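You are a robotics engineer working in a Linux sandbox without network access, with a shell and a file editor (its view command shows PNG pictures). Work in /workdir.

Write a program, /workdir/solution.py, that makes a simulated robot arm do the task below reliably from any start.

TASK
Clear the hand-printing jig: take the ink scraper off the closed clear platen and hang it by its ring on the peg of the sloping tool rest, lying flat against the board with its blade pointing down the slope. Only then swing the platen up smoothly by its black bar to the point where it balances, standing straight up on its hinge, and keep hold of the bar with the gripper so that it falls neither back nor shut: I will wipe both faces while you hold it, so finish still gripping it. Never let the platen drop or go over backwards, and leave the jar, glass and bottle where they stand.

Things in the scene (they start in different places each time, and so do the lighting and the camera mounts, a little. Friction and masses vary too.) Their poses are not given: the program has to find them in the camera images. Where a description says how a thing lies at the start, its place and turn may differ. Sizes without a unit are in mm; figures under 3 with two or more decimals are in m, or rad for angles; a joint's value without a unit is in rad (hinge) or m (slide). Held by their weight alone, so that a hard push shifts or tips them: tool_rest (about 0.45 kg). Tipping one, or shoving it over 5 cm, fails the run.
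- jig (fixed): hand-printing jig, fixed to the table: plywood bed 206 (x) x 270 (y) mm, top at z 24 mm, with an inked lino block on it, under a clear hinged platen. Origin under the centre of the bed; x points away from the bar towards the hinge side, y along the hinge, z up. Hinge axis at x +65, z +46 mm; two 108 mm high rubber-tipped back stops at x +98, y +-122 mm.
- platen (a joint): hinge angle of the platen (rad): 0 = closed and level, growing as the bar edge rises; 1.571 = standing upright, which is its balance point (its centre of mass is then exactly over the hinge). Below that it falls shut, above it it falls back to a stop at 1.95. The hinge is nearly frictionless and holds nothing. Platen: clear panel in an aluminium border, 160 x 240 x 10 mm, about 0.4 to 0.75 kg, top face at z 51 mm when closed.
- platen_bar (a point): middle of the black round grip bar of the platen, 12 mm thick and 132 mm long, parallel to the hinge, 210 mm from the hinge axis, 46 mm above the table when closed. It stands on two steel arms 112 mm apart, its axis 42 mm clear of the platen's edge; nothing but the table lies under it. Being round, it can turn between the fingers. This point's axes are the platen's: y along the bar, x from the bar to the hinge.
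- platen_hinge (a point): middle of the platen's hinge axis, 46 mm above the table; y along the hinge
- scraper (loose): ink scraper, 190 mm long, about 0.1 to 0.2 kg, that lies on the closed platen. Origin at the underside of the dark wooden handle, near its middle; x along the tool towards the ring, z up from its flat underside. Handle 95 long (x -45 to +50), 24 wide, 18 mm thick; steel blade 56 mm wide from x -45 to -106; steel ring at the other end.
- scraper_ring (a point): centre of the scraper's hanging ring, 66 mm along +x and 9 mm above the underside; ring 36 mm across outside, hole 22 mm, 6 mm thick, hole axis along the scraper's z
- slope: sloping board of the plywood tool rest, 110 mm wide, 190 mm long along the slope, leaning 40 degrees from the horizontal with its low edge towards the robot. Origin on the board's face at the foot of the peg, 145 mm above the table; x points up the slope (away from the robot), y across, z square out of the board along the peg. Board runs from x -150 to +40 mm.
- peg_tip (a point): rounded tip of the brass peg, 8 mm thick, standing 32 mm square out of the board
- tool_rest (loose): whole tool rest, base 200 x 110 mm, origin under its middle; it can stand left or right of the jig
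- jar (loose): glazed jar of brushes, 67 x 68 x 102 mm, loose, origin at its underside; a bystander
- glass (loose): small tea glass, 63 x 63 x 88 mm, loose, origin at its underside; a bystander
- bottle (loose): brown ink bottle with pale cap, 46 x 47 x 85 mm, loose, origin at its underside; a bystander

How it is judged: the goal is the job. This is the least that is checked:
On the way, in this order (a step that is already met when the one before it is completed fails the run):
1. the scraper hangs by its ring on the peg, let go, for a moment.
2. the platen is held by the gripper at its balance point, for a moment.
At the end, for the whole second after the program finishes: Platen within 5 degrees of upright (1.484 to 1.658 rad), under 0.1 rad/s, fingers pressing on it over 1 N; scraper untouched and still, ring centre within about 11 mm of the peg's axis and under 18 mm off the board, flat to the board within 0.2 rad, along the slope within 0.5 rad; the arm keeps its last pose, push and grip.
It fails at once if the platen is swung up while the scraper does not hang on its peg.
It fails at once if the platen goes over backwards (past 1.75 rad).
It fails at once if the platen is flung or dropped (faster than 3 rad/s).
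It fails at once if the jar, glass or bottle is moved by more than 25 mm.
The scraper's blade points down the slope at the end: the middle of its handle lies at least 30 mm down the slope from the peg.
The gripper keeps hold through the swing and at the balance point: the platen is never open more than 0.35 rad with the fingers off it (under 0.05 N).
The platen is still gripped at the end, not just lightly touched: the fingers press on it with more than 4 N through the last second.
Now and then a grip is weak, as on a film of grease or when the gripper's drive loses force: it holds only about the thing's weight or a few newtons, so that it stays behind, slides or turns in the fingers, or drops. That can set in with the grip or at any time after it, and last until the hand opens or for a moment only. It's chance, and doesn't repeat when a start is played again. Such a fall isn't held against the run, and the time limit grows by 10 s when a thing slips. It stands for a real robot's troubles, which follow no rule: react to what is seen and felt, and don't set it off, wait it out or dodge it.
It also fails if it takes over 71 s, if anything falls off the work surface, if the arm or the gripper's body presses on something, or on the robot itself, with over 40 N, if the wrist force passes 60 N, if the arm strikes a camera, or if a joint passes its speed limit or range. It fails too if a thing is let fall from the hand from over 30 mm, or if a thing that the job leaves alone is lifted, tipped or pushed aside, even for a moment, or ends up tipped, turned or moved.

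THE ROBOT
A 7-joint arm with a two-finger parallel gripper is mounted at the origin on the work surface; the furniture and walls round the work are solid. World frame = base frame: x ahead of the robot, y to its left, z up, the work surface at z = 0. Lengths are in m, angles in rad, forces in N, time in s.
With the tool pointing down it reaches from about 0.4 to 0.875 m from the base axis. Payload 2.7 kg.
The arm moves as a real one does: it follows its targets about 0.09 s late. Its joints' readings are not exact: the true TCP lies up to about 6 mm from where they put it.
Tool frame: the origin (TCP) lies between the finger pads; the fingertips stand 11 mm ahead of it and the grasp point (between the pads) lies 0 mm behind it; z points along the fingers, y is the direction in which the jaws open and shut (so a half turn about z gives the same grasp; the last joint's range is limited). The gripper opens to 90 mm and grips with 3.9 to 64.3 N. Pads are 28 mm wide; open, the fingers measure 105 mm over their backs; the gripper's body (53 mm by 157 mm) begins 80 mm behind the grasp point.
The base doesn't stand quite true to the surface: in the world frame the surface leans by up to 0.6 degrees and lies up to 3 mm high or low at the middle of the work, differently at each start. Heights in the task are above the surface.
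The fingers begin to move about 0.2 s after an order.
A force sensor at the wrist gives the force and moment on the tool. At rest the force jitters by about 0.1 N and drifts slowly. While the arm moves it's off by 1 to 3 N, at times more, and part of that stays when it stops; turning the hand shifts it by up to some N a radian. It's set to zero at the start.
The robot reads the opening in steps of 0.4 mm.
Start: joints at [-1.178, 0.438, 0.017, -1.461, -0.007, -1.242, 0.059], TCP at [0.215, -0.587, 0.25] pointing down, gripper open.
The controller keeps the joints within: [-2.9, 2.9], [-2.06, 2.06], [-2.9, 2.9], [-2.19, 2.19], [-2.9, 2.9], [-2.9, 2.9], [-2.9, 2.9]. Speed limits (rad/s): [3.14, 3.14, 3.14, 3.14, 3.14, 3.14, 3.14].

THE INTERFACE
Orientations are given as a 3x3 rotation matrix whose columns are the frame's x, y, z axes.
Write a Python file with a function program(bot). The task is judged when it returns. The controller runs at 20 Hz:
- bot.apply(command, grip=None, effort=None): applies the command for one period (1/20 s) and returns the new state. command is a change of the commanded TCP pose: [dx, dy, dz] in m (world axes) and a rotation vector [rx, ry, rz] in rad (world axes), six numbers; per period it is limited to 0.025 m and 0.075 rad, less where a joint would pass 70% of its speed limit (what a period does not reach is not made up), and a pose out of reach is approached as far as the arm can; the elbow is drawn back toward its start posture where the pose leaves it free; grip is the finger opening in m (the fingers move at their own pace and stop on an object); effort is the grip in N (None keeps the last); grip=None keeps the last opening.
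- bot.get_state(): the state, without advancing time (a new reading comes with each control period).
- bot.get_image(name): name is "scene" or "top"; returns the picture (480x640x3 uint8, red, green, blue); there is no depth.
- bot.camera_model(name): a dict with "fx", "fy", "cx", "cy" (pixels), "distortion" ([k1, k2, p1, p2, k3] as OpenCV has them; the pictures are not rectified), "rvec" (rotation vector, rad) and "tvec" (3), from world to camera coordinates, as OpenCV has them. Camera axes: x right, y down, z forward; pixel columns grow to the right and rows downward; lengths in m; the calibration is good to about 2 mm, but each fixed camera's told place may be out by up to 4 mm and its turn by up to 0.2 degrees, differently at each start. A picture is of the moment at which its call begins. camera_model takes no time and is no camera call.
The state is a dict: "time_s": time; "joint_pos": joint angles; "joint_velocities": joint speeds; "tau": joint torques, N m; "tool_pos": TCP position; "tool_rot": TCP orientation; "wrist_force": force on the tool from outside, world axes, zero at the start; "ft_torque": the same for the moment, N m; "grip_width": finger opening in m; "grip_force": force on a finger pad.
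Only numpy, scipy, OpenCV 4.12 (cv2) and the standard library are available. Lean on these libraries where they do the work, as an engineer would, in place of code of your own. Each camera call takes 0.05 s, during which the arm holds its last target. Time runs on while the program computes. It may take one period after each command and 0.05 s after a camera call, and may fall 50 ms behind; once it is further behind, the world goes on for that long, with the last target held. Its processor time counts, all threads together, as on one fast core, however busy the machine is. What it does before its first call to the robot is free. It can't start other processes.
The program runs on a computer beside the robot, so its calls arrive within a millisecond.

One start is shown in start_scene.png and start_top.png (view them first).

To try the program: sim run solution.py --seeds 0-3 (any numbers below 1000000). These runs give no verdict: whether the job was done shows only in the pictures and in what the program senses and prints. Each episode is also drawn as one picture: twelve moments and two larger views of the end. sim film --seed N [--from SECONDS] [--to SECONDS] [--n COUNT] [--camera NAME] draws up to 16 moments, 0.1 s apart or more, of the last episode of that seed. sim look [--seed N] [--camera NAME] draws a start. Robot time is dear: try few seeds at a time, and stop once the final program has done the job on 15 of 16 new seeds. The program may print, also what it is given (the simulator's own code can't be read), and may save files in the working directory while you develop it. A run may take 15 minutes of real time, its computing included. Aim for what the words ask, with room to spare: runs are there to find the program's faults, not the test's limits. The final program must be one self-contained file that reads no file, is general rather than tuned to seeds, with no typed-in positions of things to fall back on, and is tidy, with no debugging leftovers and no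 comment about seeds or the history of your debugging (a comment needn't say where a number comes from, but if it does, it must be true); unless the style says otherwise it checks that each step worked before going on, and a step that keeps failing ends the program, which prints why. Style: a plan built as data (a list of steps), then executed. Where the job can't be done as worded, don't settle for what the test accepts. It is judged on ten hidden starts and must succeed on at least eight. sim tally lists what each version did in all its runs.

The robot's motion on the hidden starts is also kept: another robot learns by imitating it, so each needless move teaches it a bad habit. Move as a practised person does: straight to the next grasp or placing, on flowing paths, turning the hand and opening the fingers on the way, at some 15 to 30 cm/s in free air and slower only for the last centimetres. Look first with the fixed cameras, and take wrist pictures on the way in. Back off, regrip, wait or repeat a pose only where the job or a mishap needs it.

View /workdir/start_scene.png

View /workdir/start_top.png

```bash
cd /workdir; ls -la; sim --help; sim run --help; sim look --help; nproc; python3 -c "import cv2, scipy; print(cv2.__version__, scipy.__version__)"; python3 -c "import matplotlib"
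```

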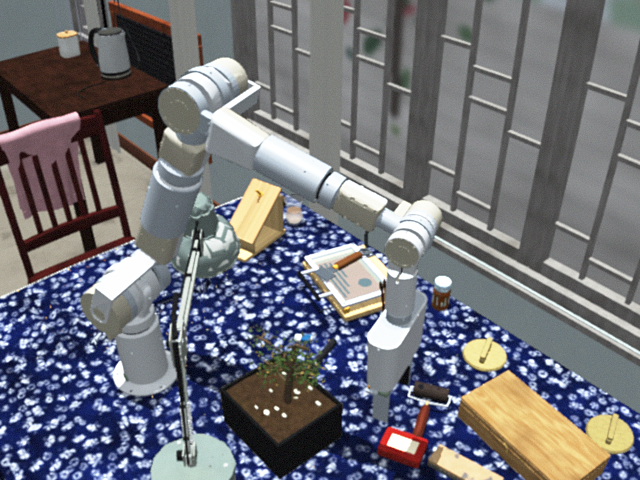

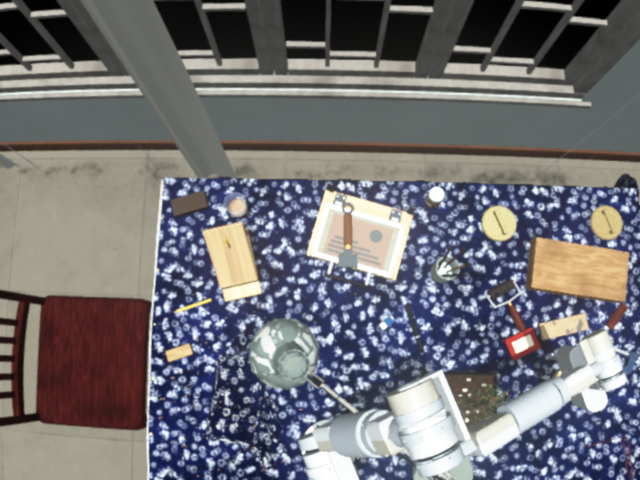

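```text
total 1056
drwxr-xr-x  3 agent agent   4096 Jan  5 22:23 .
drwxr-xr-x 23 root  root    4096 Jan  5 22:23 ..
drwxr-xr-x  2 agent agent   4096 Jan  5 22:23 pics
-rw-r--r--  1 agent agent 618106 Jan  1  1970 start_scene.png
-rw-r--r--  1 agent agent 449895 Jan  1  1970 start_top.png
usage: sim [-h] {run,look,film,tally} ...

positional arguments:
  {run,look,film,tally}

options:
  -h, --help            show this help message and exit
usage: sim run [-h] [--seeds SEEDS] [--film] program

positional arguments:
  program

options:
  -h, --help     show this help message and exit
  --seeds SEEDS
  --film
usage: sim look [-h] [--seed SEED] [--camera CAMERA]

options:
  -h, --help       show this help message and exit
  --seed SEED
  --camera CAMERA
4
4.12.0 1.16.1
Traceback (most recent call last):
  File "<string>", line 1, in <module>
    import matplotlib
ModuleNotFoundError: No module named 'matplotlib'
```

```bash
cd /workdir; for s in 0 1 2 3; do sim look --seed $s; done; ls pics; sim film --help; sim tally
```

```text
picture: /workdir/pics/look_1.png
picture: /workdir/pics/look_2.png
picture: /workdir/pics/look_3.png
picture: /workdir/pics/look_4.png
look_1.png
look_2.png
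look_3.png
look_4.png
usage: sim film [-h] [--seed SEED] [--from START] [--to STOP] [--n N]
                [--camera CAMERA]

options:
  -h, --help       show this help message and exit
  --seed SEED
  --from START
  --to STOP
  --n N
  --camera CAMERA
no runs yet
```

View /workdir/pics/look_1.png

View /workdir/pics/look_2.png

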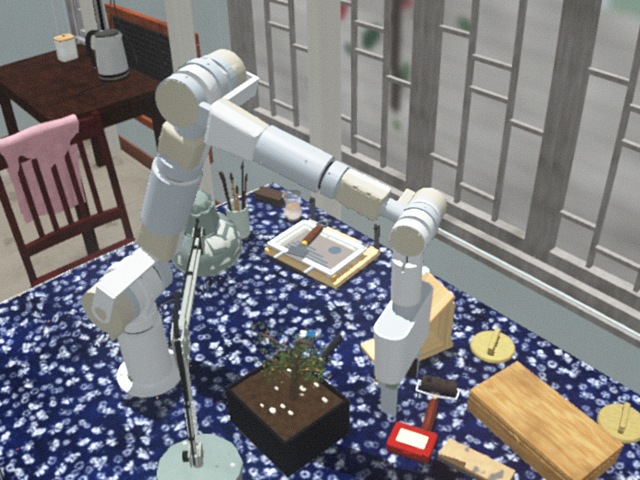

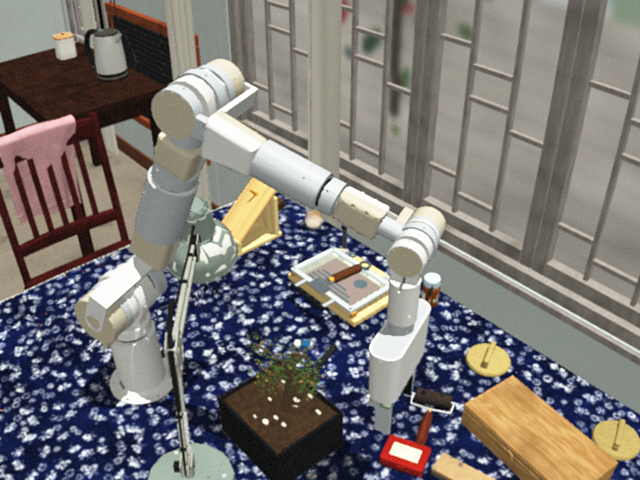

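```bash
cd /workdir; mkdir -p data; cat > cap.py <<'E'
import numpy as np, pickle, os
def program(bot):
    d={'st':bot.get_state()}
    for c in ('top','scene'):
        d[c]=[bot.get_image(c) for _ in range(4)]
        d[c+'_m']=bot.camera_model(c)
    key='%08x'%(abs(hash(tuple(np.array(d['top_m']['tvec']).tolist())))%(1<<32))
    pickle.dump(d,open('/workdir/data/%s.pkl'%key,'wb'))
    print(key); print(d['top_m']); print(d['scene_m']); print(d['st'])
E
time sim run cap.py --seeds 0-11 > cap.log; head -60 cap.log; ls data pics
```

```text
seed 0: ran (1.7 s)
  peaks (forces smoothed over 0.04 s; joint_speed as a share of its limit): {'wrist_N': 0.02, 'joint_speed': 0.0}
  printed:
    8ed8ef49
    {'fx': 629.5219913116531, 'fy': 629.5219913116531, 'cx': 323.54091149795636, 'cy': 238.22945613510703, 'distortion': array([-0.20739847,  0.        ,  0.        ,  0.        ,  0.        ]), 'rvec': array([ 2.1415546 , -2.13352362,  0.16470035]), 'tvec': array([0.03070666, 0.59145209, 1.75705983])}
    {'fx': 647.9129790372795, 'fy': 647.9129790372795, 'cx': 321.7352917862962, 'cy': 240.42527853822213, 'distortion': array([-0.16042121,  0.        ,  0.        ,  0.        ,  0.        ]), 'rvec': array([ 2.0435976 , -0.79715213,  0.38224304]), 'tvec': array([-0.40736784,  0.32047668,  1.52303201])}
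    {'time_s': 0.0, 'joint_pos': array([-1.17789819,  0.43925044,  0.01656329, -1.46224835, -0.00727121,
           -1.24180762,  0.05850235]), 'joint_velocities': array([-0.00128022, -0.00069651, -0.00092291, -0.00064908,  0.00048256,
            0.00188402,  0.00076243]), 'tau': array([-8.62821532e-02, -3.63486183e+01, -1.06003220e+00,  1.54256446e+01,
           -5.52687804e-01,  1.60472407e-02,  9.62287698e-03]), 'tool_pos': array([ 0.21526065, -0.58634069,  0.24863107]), 'tool_rot': array([[ 3.44538658e-01, -9.38771994e-01, -5.06733955e-04],
           [-9.38770664e-01, -3.44539024e-01,  1.58158218e-03],
           [-1.65933468e-03, -6.92092319e-05, -9.99998621e-01]]), 'wrist_force': array([0., 0., 0.]), 'ft_torque': array([-0.00158176, -0.00102314, -0.00237922]), 'grip_force': 0.0, 'grip_width': 0.089628}
seed 1: ran (1.7 s)
  peaks (forces smoothed over 0.04 s; joint_speed as a share of its limit): {'wrist_N': 0.02, 'joint_speed': 0.0}
  printed:
    49682355
    {'fx': 629.5219913116531, 'fy': 629.5219913116531, 'cx': 323.54091149795636, 'cy': 238.22945613510703, 'distortion': array([-0.20739847,  0.        ,  0.        ,  0.        ,  0.        ]), 'rvec': array([ 2.13557218, -2.17643435,  0.14625791]), 'tvec': array([0.02482167, 0.55958739, 1.76674576])}
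    {'fx': 647.9129790372795, 'fy': 647.9129790372795, 'cx': 321.7352917862962, 'cy': 240.42527853822213, 'distortion': array([-0.16042121,  0.        ,  0.        ,  0.        ,  0.        ]), 'rvec': array([ 2.06042958, -0.77955099,  0.39768761]), 'tvec': array([-0.42355032,  0.3335123 ,  1.50398415])}
    {'time_s': 0.0, 'joint_pos': array([-1.17790933,  0.4392551 ,  0.01655389, -1.46225837, -0.0072755 ,
           -1.24180212,  0.05849922]), 'joint_velocities': array([-1.18511765e-03, -3.75258956e-05,  1.70758649e-03,  2.32204931e-04,
            7.74681155e-04,  1.82159881e-03,  6.89038153e-04]), 'tau': array([ 2.06938561e-01, -3.64455168e+01, -9.32130697e-01,  1.14647132e+01,
           -5.22072767e-01,  1.48335176e-02,  9.47810594e-03]), 'tool_pos': array([ 0.21524656, -0.58634227,  0.24862461]), 'tool_rot': array([[ 3.44524501e-01, -9.38777184e-01, -5.17689022e-04],
           [-9.38775844e-01, -3.44524884e-01,  1.58689356e-03],
           [-1.66809622e-03, -6.07297644e-05, -9.99998607e-01]]), 'wrist_force': array([0., 0., 0.]), 'ft_torque': array([ 0.00234784, -0.00537176,  0.00158929]), 'grip_force': 0.0, 'grip_width': 0.089628}
seed 2: ran (1.7 s)
  peaks (forces smoothed over 0.04 s; joint_speed as a share of its limit): {'wrist_N': 0.02, 'joint_speed': 0.0}
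  printed:
    91c45584
    {'fx': 629.5219913116531, 'fy': 629.5219913116531, 'cx': 323.54091149795636, 'cy': 238.22945613510703, 'distortion': array([-0.20739847,  0.        ,  0.        ,  0.        ,  0.        ]), 'rvec': array([ 2.10300457, -2.16676921,  0.15462554]), 'tvec': array([0.03820271, 0.57398925, 1.78024136])}
    {'fx': 647.9129790372795, 'fy': 647.9129790372795, 'cx': 321.7352917862962, 'cy': 240.42527853822213, 'distortion': array([-0.16042121,  0.        ,  0.        ,  0.        ,  0.        ]), 'rvec': array([ 2.05952061, -0.76635989,  0.40628136]), 'tvec': array([-0.42302471,  0.30514996,  1.52884203])}
    {'time_s': 0.0, 'joint_pos': array([-1.17789128,  0.43928393,  0.01656374, -1.4622568 , -0.00727124,
           -1.24180236,  0.0585005 ]), 'joint_velocities': array([ 0.00081943,  0.00038473,  0.00055685, -0.00103808,  0.00073512,
           -0.00015308,  0.00037421]), 'tau': array([-1.54934556e-01, -2.83006598e+01, -1.09970724e+00,  1.14688256e+01,
           -5.54849797e-01,  1.77175795e-02, -1.71552528e-03]), 'tool_pos': array([ 0.21526396, -0.58633679,  0.24860668]), 'tool_rot': array([[ 3.44547298e-01, -9.38768815e-01, -5.20682039e-04],
           [-9.38767428e-01, -3.44547685e-01,  1.61551249e-03],
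           [-1.69599254e-03, -6.78211244e-05, -9.99998560e-01]]), 'wrist_force': array([0., 0., 0.]), 'ft_torque': array([ 0.0005913 ,  0.00308483, -0.00168011]), 'grip_force': 0.0, 'grip_width': 0.089628}
seed 3: ran (1.7 s)
  peaks (forces smoothed over 0.04 s; joint_speed as a share of its limit): {'wrist_N': 0.01, 'joint_speed': 0.0}
  printed:
    cff660b9
    {'fx': 629.5219913116531, 'fy': 629.5219913116531, 'cx': 323.54091149795636, 'cy': 238.22945613510703, 'distortion': array([-0.20739847,  0.        ,  0.        ,  0.        ,  0.        ]), 'rvec': array([ 2.12444864, -2.15215727,  0.15865971]), 'tvec': array([0.02843774, 0.5706461 , 1.77271051])}
    {'fx': 647.9129790372795, 'fy': 647.9129790372795, 'cx': 321.7352917862962, 'cy': 240.42527853822213, 'distortion': array([-0.16042121,  0.        ,  0.        ,  0.        ,  0.        ]), 'rvec': array([ 2.06933983, -0.72672248,  0.42418692]), 'tvec': array([-0.41803373,  0.30662838,  1.51800258])}
    {'time_s': 0.0, 'joint_pos': array([-1.17788658,  0.43925822,  0.01656728, -1.46225666, -0.00726455,
           -1.24179992,  0.05850093]), 'joint_velocities': array([ 8.15018681e-07,  7.19960307e-04,  2.84045085e-05, -6.27068388e-04,
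           -4.81468992e-05, -8.91623186e-04, -4.28812205e-05]), 'tau': array([-2.82152369e-01, -3.66012761e+01, -1.18750806e+00,  1.14201920e+01,
           -5.66358762e-01,  8.12989428e-03,  1.15794857e-02]), 'tool_pos': array([ 0.21527096, -0.58633541,  0.24862237]), 'tool_rot': array([[ 3.44552314e-01, -9.38766984e-01, -5.02617224e-04],
           [-9.38765637e-01, -3.44552672e-01,  1.59248359e-03],
           [-1.66814912e-03, -7.68541258e-05, -9.99998606e-01]]), 'wrist_force': array([0., 0., 0.]), 'ft_torque': array([-0.00156259, -0.00217228, -0.0033218 ]), 'grip_force': 0.0, 'grip_width': 0.089628}
seed 4: ran (1.7 s)
  peaks (forces smoothed over 0.04 s; joint_speed as a share of its limit): {'wrist_N': 0.02, 'joint_speed': 0.0}
  printed:
    28518aa2
    {'fx': 629.5219913116531, 'fy': 629.5219913116531, 'cx': 323.54091149795636, 'cy': 238.22945613510703, 'distortion': array([-0.20739847,  0.        ,  0.        ,  0.        ,  0.        ]), 'rvec': array([ 2.11131611, -2.17780756,  0.17134867]), 'tvec': array([0.02847165, 0.59599655, 1.75424362])}
    {'fx': 647.9129790372795, 'fy': 647.9129790372795, 'cx': 321.7352917862962, 'cy': 240.42527853822213, 'distortion': array([-0.16042121,  0.        ,  0.        ,  0.        ,  0.        ]), 'rvec': array([ 2.08225375, -0.77941423,  0.40022361]), 'tvec': array([-0.42402223,  0.31815356,  1.52219167])}
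    {'time_s': 0.0, 'joint_pos': array([-1.17790735,  0.43925513,  0.01655607, -1.46224652, -0.00727482,
           -1.24180143,  0.05849704]), 'joint_velocities': array([-3.83931573e-04, -4.41074337e-04, -5.20430388e-04,  9.31207502e-07,
            3.45952287e-04,  4.11432307e-04,  7.49525142e-05]), 'tau': array([ 1.70439673e-01, -3.65231307e+01, -9.73663304e-01,  1.53979039e+01,
           -5.36968907e-01,  2.06531154e-02, -4.13850467e-03]), 'tool_pos': array([ 0.21525136, -0.58634669,  0.24862934]), 'tool_rot': array([[ 3.44529982e-01, -9.38775175e-01, -5.11282013e-04],
           [-9.38773855e-01, -3.44530356e-01,  1.57603016e-03],
           [-1.65569016e-03, -6.30114562e-05, -9.99998627e-01]]), 'wrist_force': array([0., 0., 0.]), 'ft_torque': array([ 0.00616997, -0.00443153,  0.00662584]), 'grip_force': 0.0, 'grip_width': 0.089628}
data:
052732bd.pkl
07af7190.pkl
099cdbb2.pkl
28518aa2.pkl
2995865b.pkl
4118e377.pkl
49682355.pkl
5b212e9f.pkl
8ed8ef49.pkl
91c45584.pkl
abe8748d.pkl
cff660b9.pkl

pics:
look_1.png
look_2.png
look_3.png
look_4.png

real	0m27.954s
user	0m0.039s
sys	0m0.000s
```

```bash
cd /workdir; cat > ren.py <<'E'
import re,sys,os
t=open(sys.argv[1]).read()
for s,k in re.findall(r'seed (\d+):.*?printed:\s+([0-9a-f]{8})',t,re.S):
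    if os.path.exists(f'data/{k}.pkl'): os.rename(f'data/{k}.pkl',f'data/s{s}.pkl')
E
python3 ren.py cap.log
cat > dev.py <<'E'
import numpy as np, cv2, pickle
def load(s): return pickle.load(open(f'data/s{s}.pkl','rb'))
def proj(m,P):
    K=np.array([[m['fx'],0,m['cx']],[0,m['fy'],m['cy']],[0,0,1]])
    return cv2.projectPoints(np.asarray(P,float).reshape(-1,3),m['rvec'],m['tvec'],K,m['distortion'])[0].reshape(-1,2)
def ortho(img,m,z,x0,x1,y0,y1,r):
    xs=np.arange(x1,x0,-r); ys=np.arange(y1,y0,-r)
    X,Y=np.meshgrid(xs,ys,indexing='ij')
    uv=proj(m,np.stack([X,Y,X*0+z],-1)).reshape(*X.shape,2).astype(np.float32)
    return cv2.remap(img,uv[...,0],uv[...,1],cv2.INTER_CUBIC)
def save(n,im): cv2.imwrite('pics/'+n+'.png',np.clip(im,0,255).astype(np.uint8)[...,::-1])
def grid(L,n):
    while len(L)%n: L.append(L[0]*0)
    return np.vstack([np.hstack(L[i:i+n]) for i in range(0,len(L),n)])
E
python3 -c "
from dev import *
L=[];M=[]
for s in range(12):
    d=load(s); L.append(ortho(d['top'][0],d['top_m'],0.05,0.35,0.95,-0.55,0.55,0.0018)); M.append(cv2.resize(d['scene'][0][150:390,170:490],None,fx=2,fy=2,interpolation=cv2.INTER_CUBIC))
    for c in ('top','scene'):
        m=d[c+'_m'];print(-cv2.Rodrigues(m['rvec'])[0].T@m['tvec'],end=' ')
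    print(np.std(d['top'][0].astype(float)-d['top'][1])/1.41,np.std(d['scene'][0].astype(float)-d['scene'][1])/1.41)
save('a',grid(L,3));save('b',grid(M,3))
"
```

View /workdir/pics/a.png

View /workdir/pics/b.png

```text
[0.30813105 0.02543258 1.82823034] [-0.3885396  -1.09876082  1.10907259] 0.444728276534505 2.833091659245141
[0.32516415 0.02516134 1.82449443] [-0.3641412  -1.07415653  1.12524779] 0.4504335043661832 2.952513636902239
[0.29132859 0.0047675  1.8480496 ] [-0.39472529 -1.10223899  1.11296249] 0.4534764371969182 2.94988157034205
[0.2917755  0.01173944 1.8394775 ] [-0.39496585 -1.08648101  1.11205485] 0.44964487254347557 2.998529646270844
[0.32254377 0.02587302 1.8244696 ] [-0.37043637 -1.06982682  1.14731491] 0.4613527187565242 2.9101848075240913
[0.2859793  0.00731696 1.84860058] [-0.3825804  -1.07570865  1.10447191] 0.46386935692078834 3.011120711730652
[3.07490722e-01 7.64573468e-04 1.85320109e+00] [-0.36333489 -1.06836877  1.14525044] 0.4676943601234339 2.884770994539811
[0.30336537 0.01937661 1.81899502] [-0.4073035  -1.09652449  1.09847646] 0.46050055002999085 2.876222666864256
[0.29095271 0.03214449 1.84005443] [-0.40079882 -1.07336116  1.13796725] 0.46053244672172183 2.8228677079994333
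[0.29438078 0.02389335 1.84654376] [-0.38345248 -1.05748705  1.12347741] 0.4577840475753662 2.8906614399234614
[0.31069807 0.01364487 1.85583416] [-0.39430055 -1.07745512  1.11580388] 0.44955929645420734 2.8474345822703118
[0.28057051 0.02773145 1.81582666] [-0.40546654 -1.06565215  1.13195051] 0.4640030084780345 3.124034104513259
```

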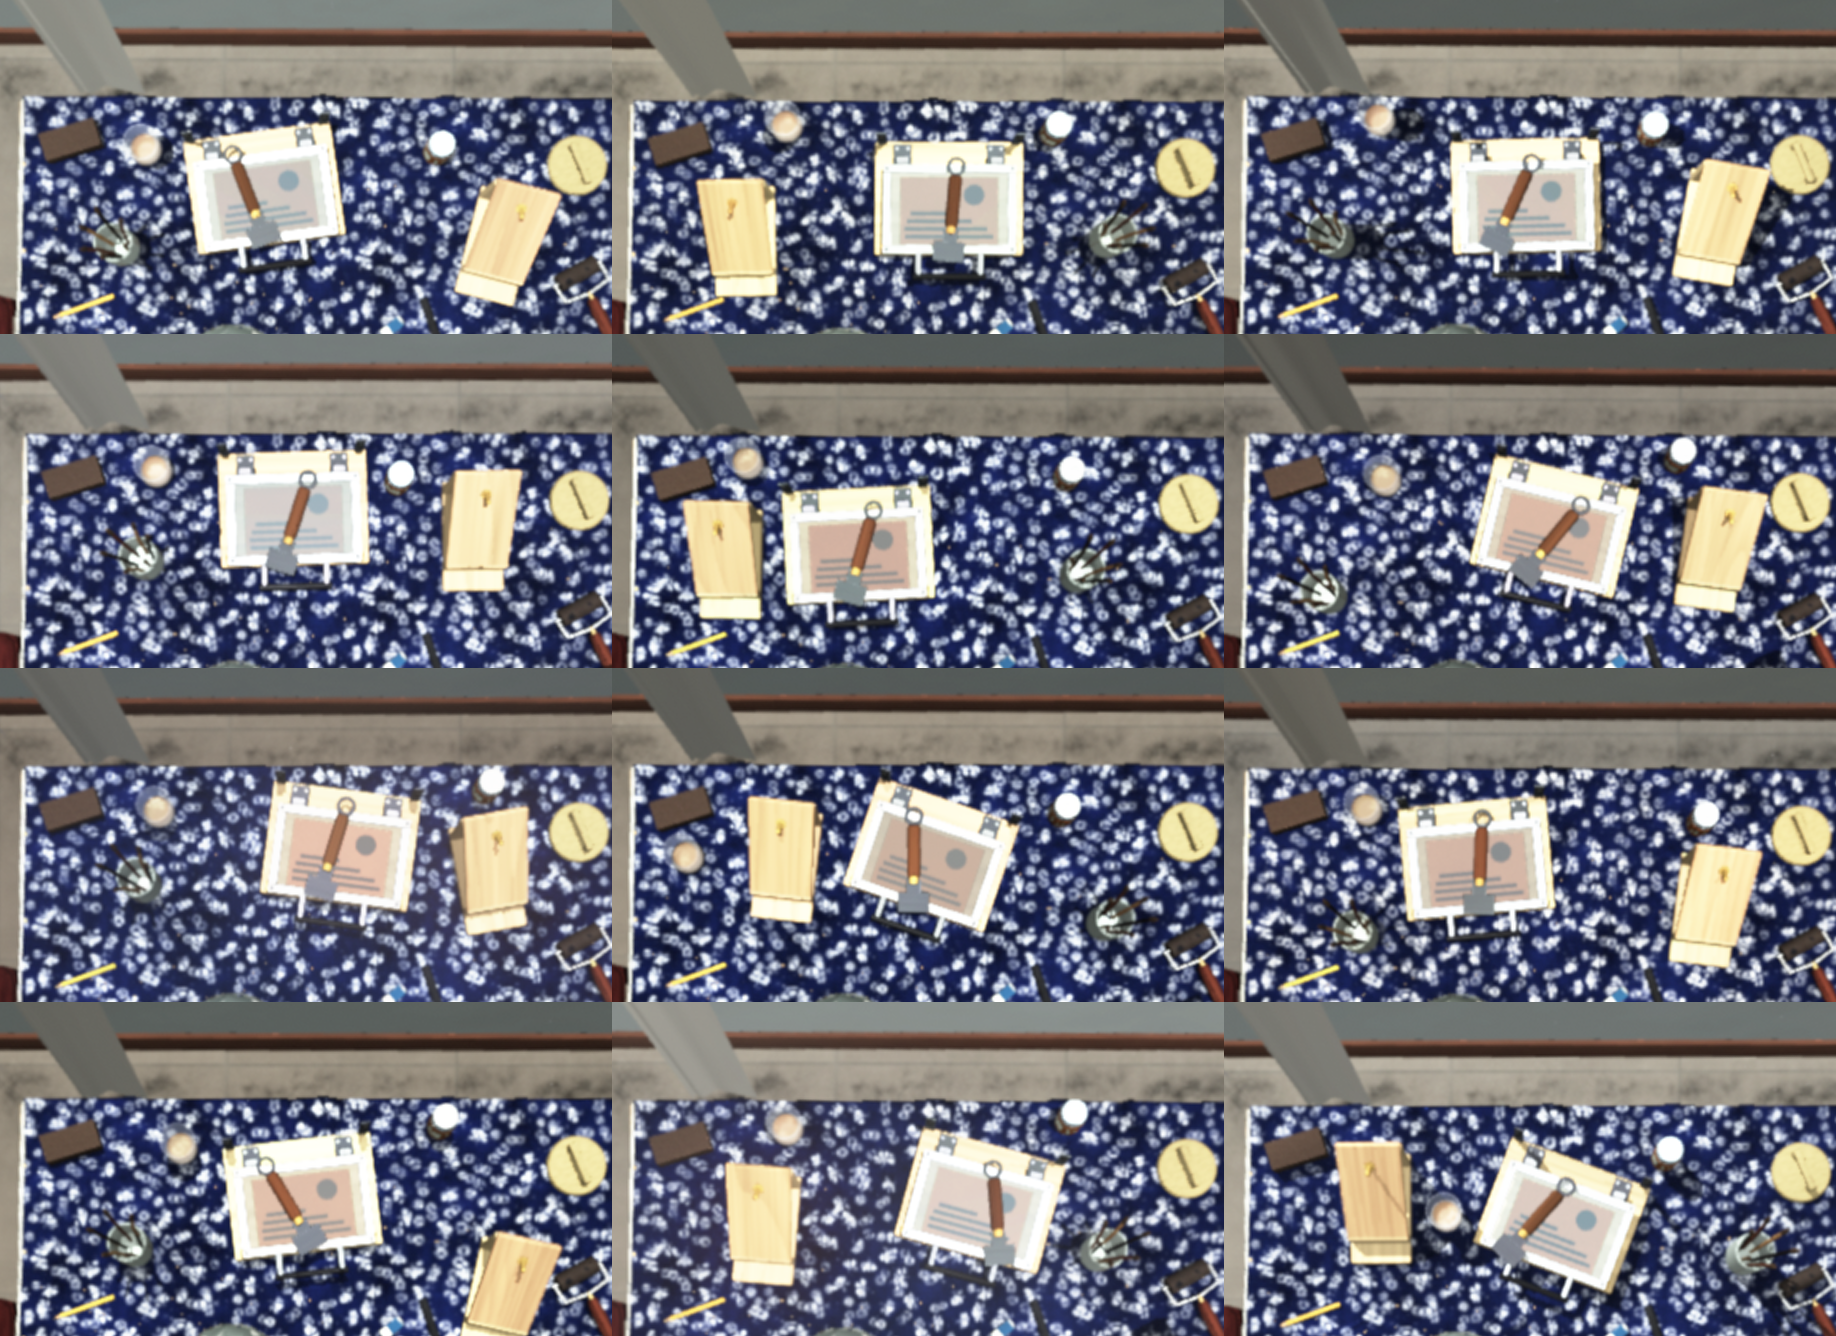

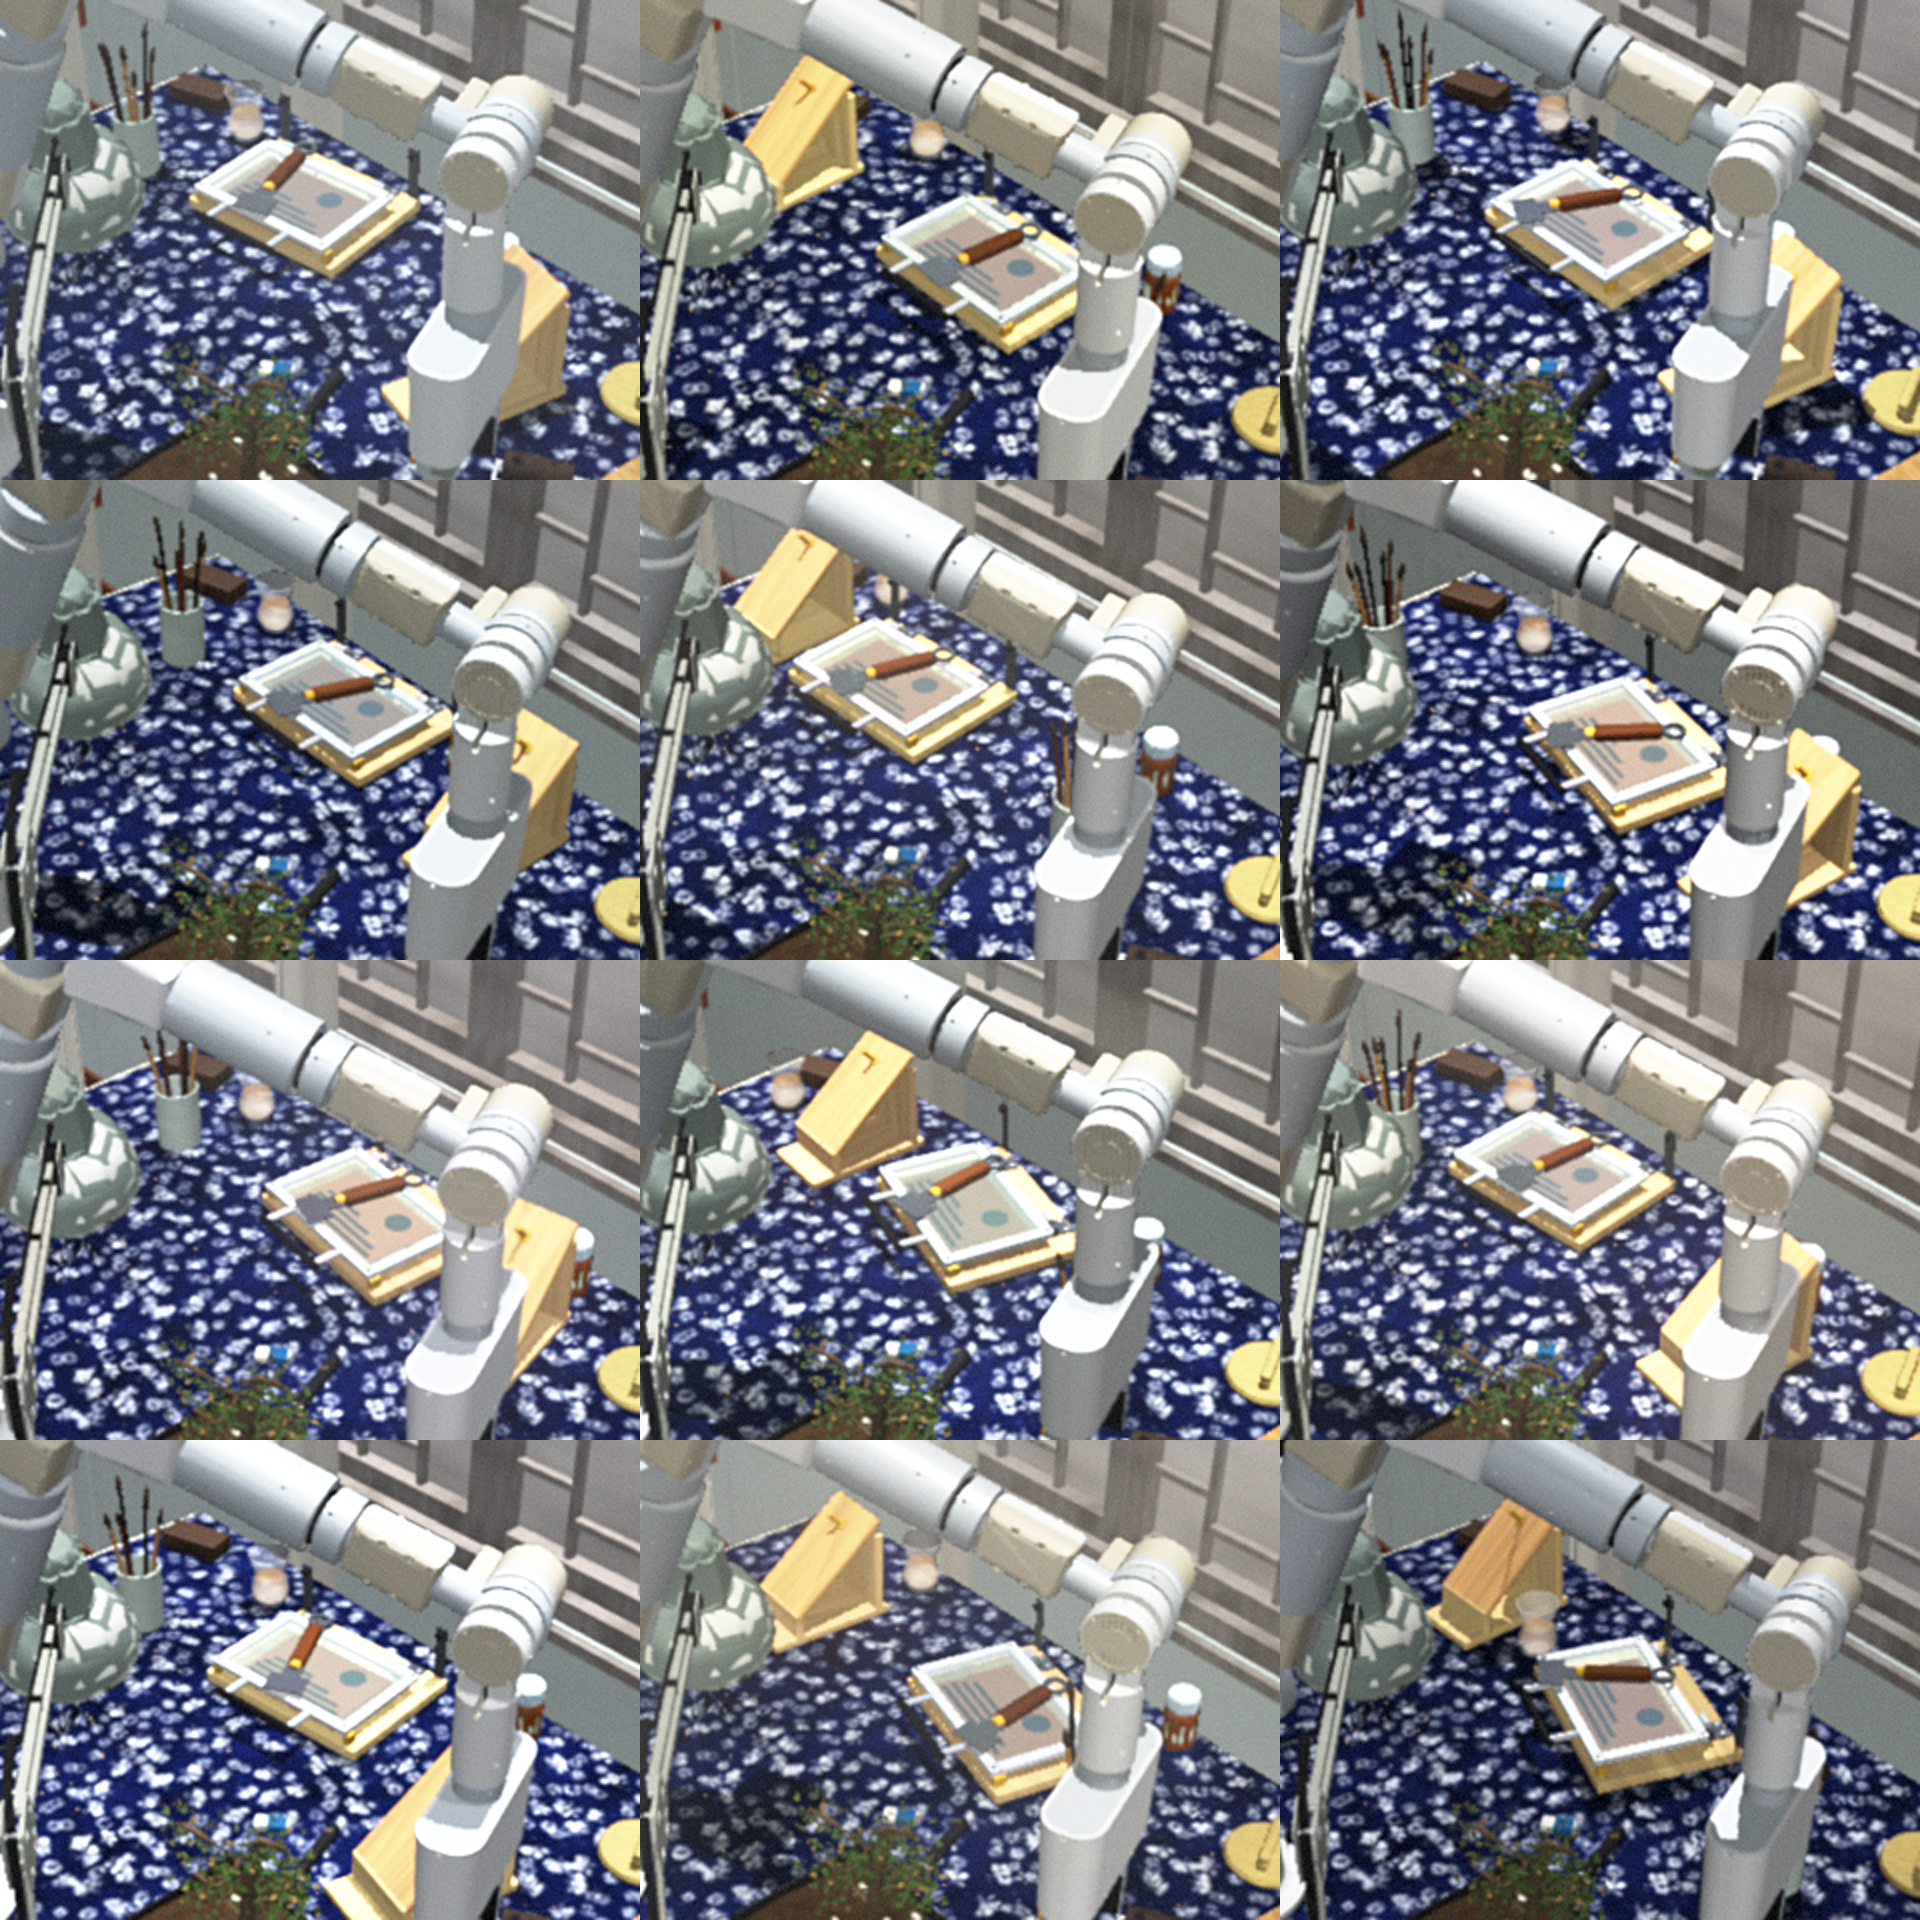

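```bash
cd /workdir; cat >> dev.py <<'E'
def ray(m,uv):
    K=np.array([[m['fx'],0,m['cx']],[0,m['fy'],m['cy']],[0,0,1]])
    n=cv2.undistortPoints(np.array([[uv]],float),K,m['distortion']).ravel()
    R=cv2.Rodrigues(m['rvec'])[0]; d=R.T@np.array([*n,1]); return -R.T@m['tvec'],d/np.linalg.norm(d)
def tri(d,ut,us):
    A=0;b=0
    for c,u in(('top',ut),('scene',us)):
        o,v=ray(d[c+'_m'],u);M=np.eye(3)-np.outer(v,v);A=A+M;b=b+M@o
    return np.linalg.solve(A,b)
E
python3 -c "
from dev import *
d=load(7)
t=np.mean(d['top'],0);s=np.mean(d['scene'],0)
save('a',cv2.resize(t[170:320,160:470],None,fx=6,fy=6,interpolation=cv2.INTER_CUBIC))
save('b',cv2.resize(s[170:340,160:470],None,fx=6,fy=6,interpolation=cv2.INTER_CUBIC))
save('c',np.vstack([cv2.resize(x,None,fx=2,fy=2,interpolation=cv2.INTER_CUBIC) for x in (t,s)]))
"
```

View /workdir/pics/a.png

View /workdir/pics/b.png

View /workdir/pics/c.png

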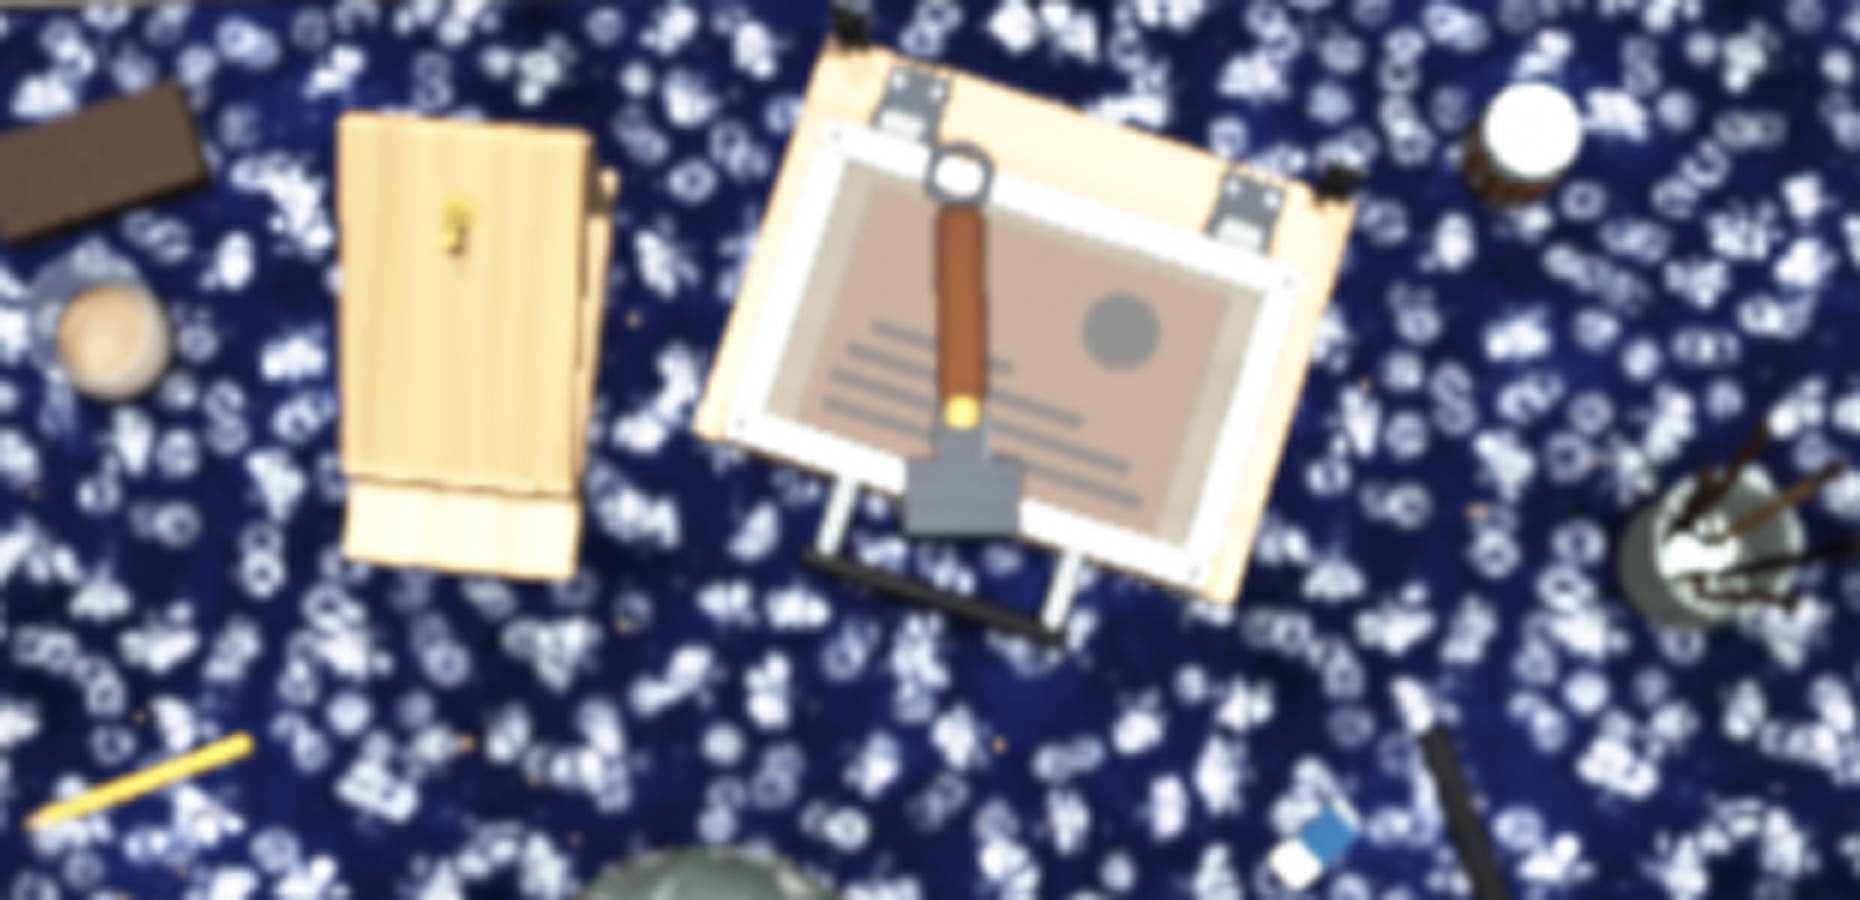

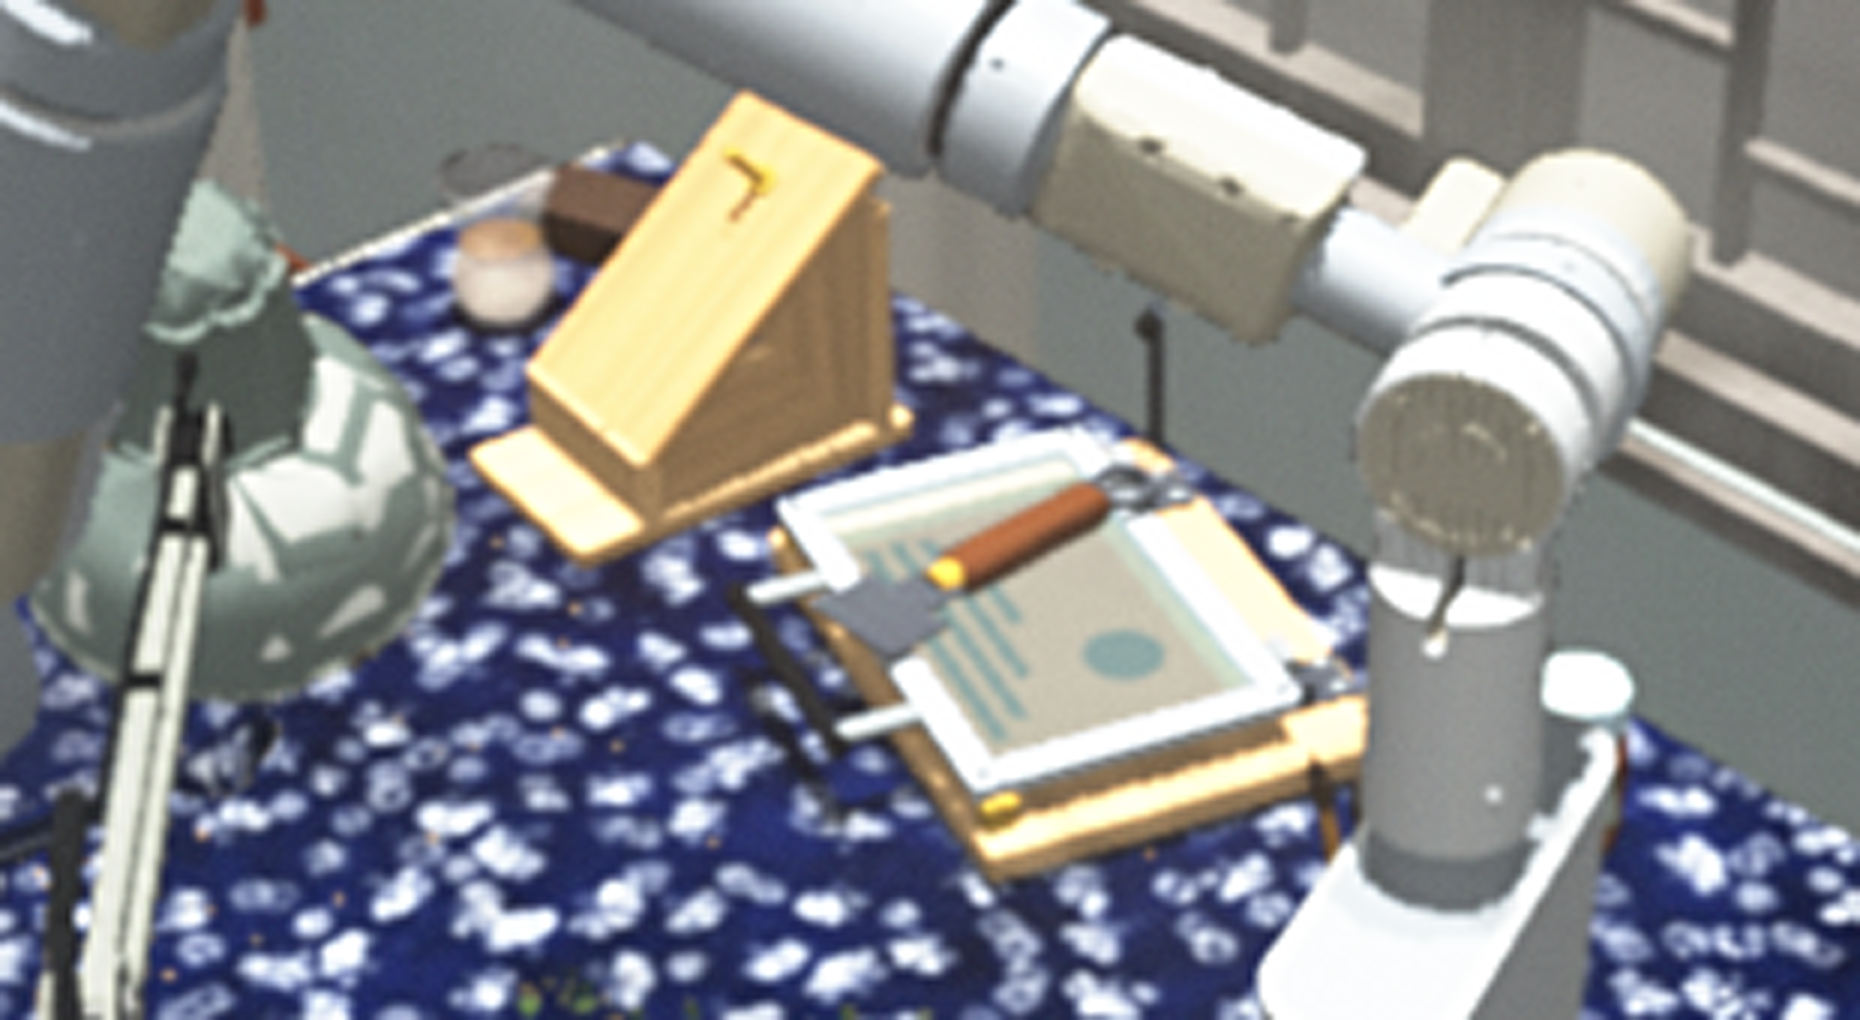

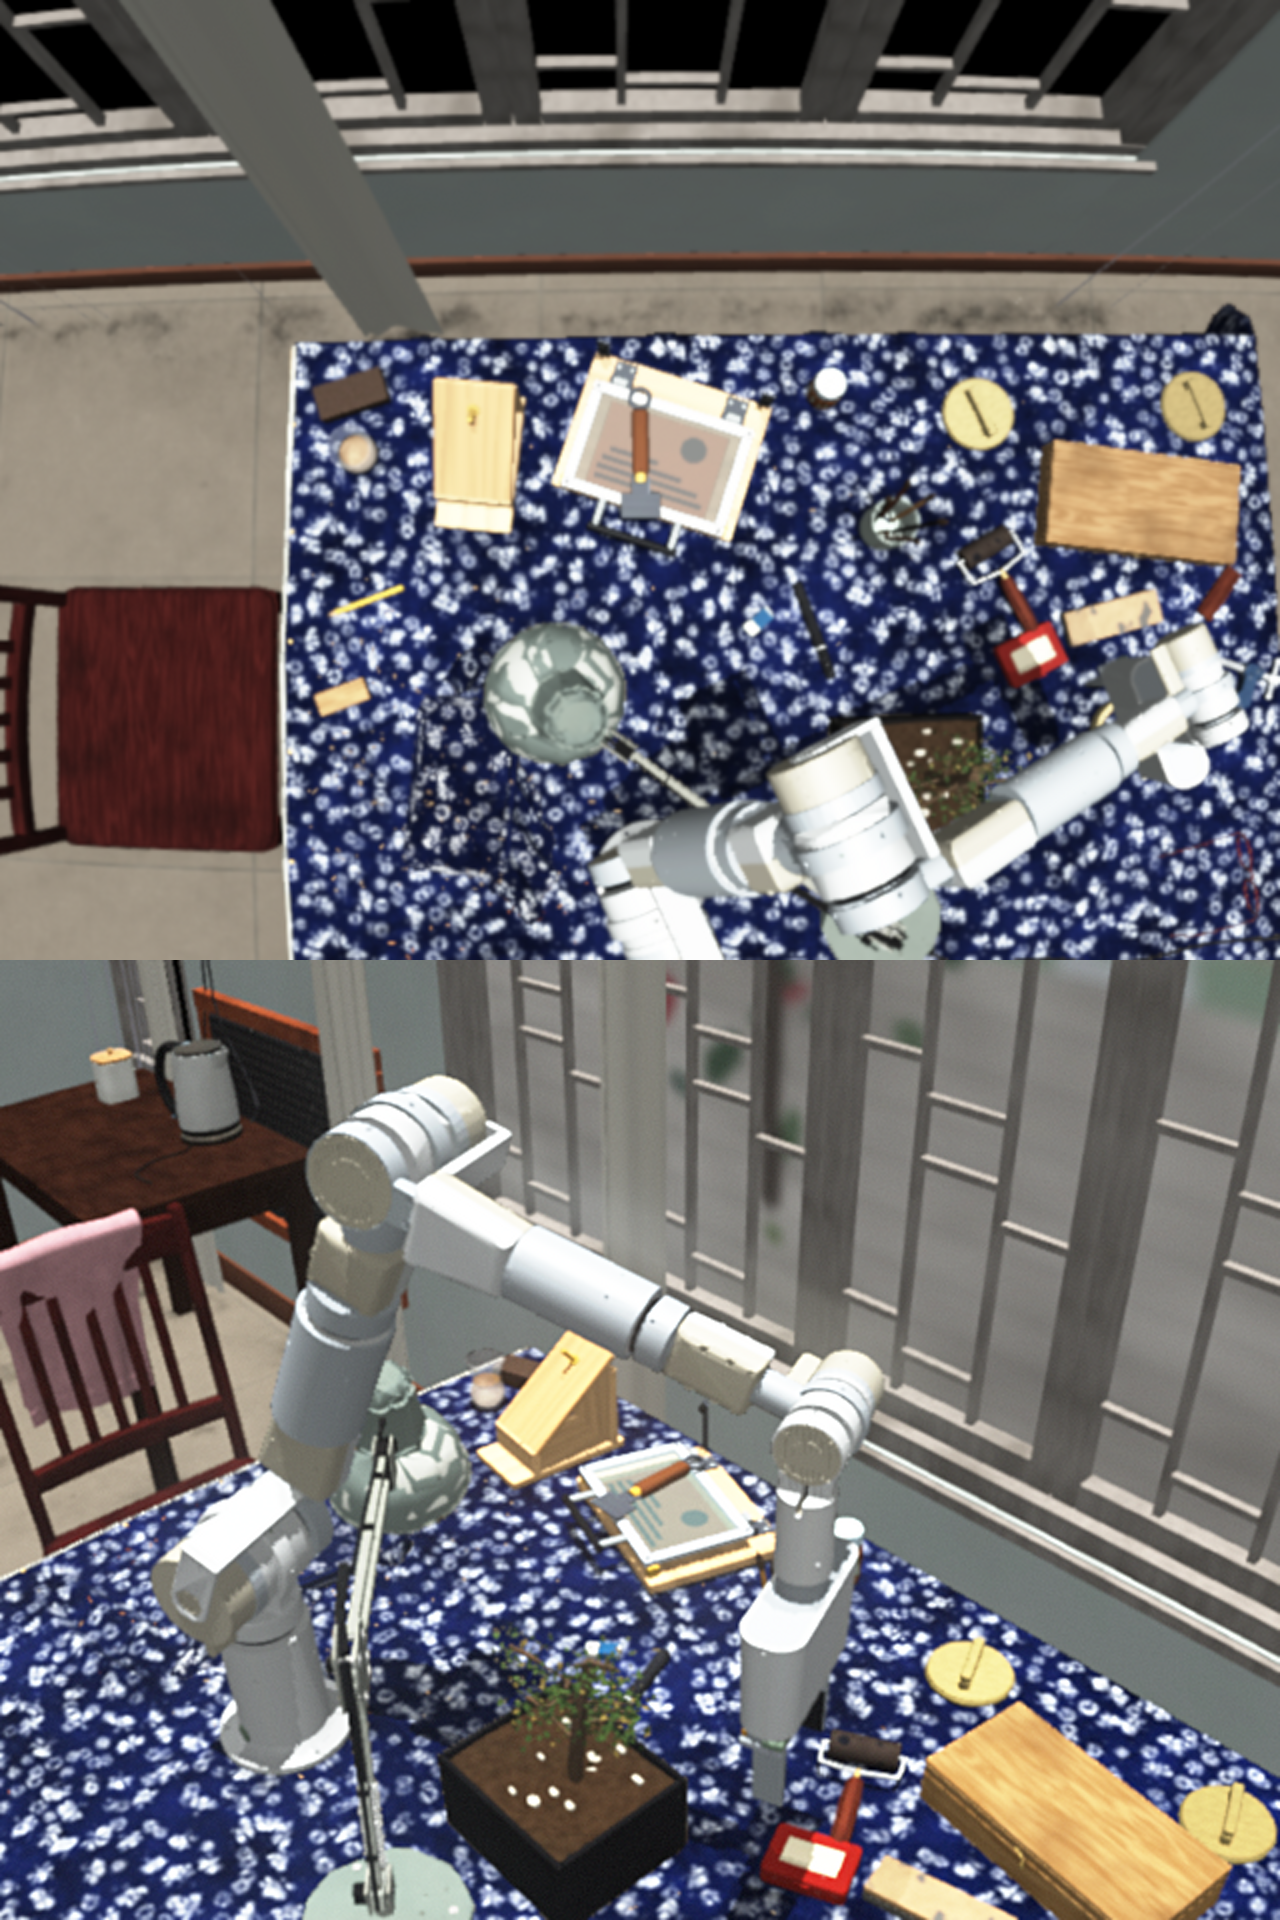

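```bash
cd /workdir; python3 -c "
from dev import *
np.set_printoptions(precision=4,suppress=True)
d=load(7)
print('lamp top',tri(d,(573/2,718/2),(392/2,(1380-960)/2)))
print('lamp shade',tri(d,(555/2,692/2),(402/2,(1480-960)/2)))
print('plant',tri(d,(950/2,770/2),(575/2,(1680-960)/2)))
T=lambda u,v:((u+.5)/6-.5+160,(v+.5)/6-.5+170)
for n,a,b in [('TL',(340,113),(745,90)),('TR',(590,130),(882,160)),('BL',(345,472),(528,370)),('BR',(575,495),(640,465)),('baseL',(343,555),(470,452)),('baseR',(572,580),(580,556)),('foot',(460,213),(763,182)),('tip',(450,243),(728,157)),('ring',(960,175),(1125,485)),('ferr',(962,410),(947,572)),('plat',(1205,592),(985,793))]:
  print(n,tri(d,T(*a),T(*b)))
"
```

```text
lamp top [0.2483 0.0886 0.334 ]
lamp shade [0.2698 0.1234 0.1628]
plant [ 0.1559 -0.3732  0.234 ]
TL [0.6891 0.2897 0.1624]
TR [0.6789 0.1743 0.1711]
BL [0.544  0.3014 0.0499]
BR [0.531  0.192  0.0504]
baseL [0.5085 0.3081 0.0128]
baseR [0.4947 0.1974 0.0108]
foot [0.649  0.2345 0.1456]
tip [0.6304 0.2367 0.1663]
ring [0.6813 0.0074 0.0587]
ferr [0.5674 0.0083 0.0625]
plat [ 0.483  -0.1064  0.0438]
```

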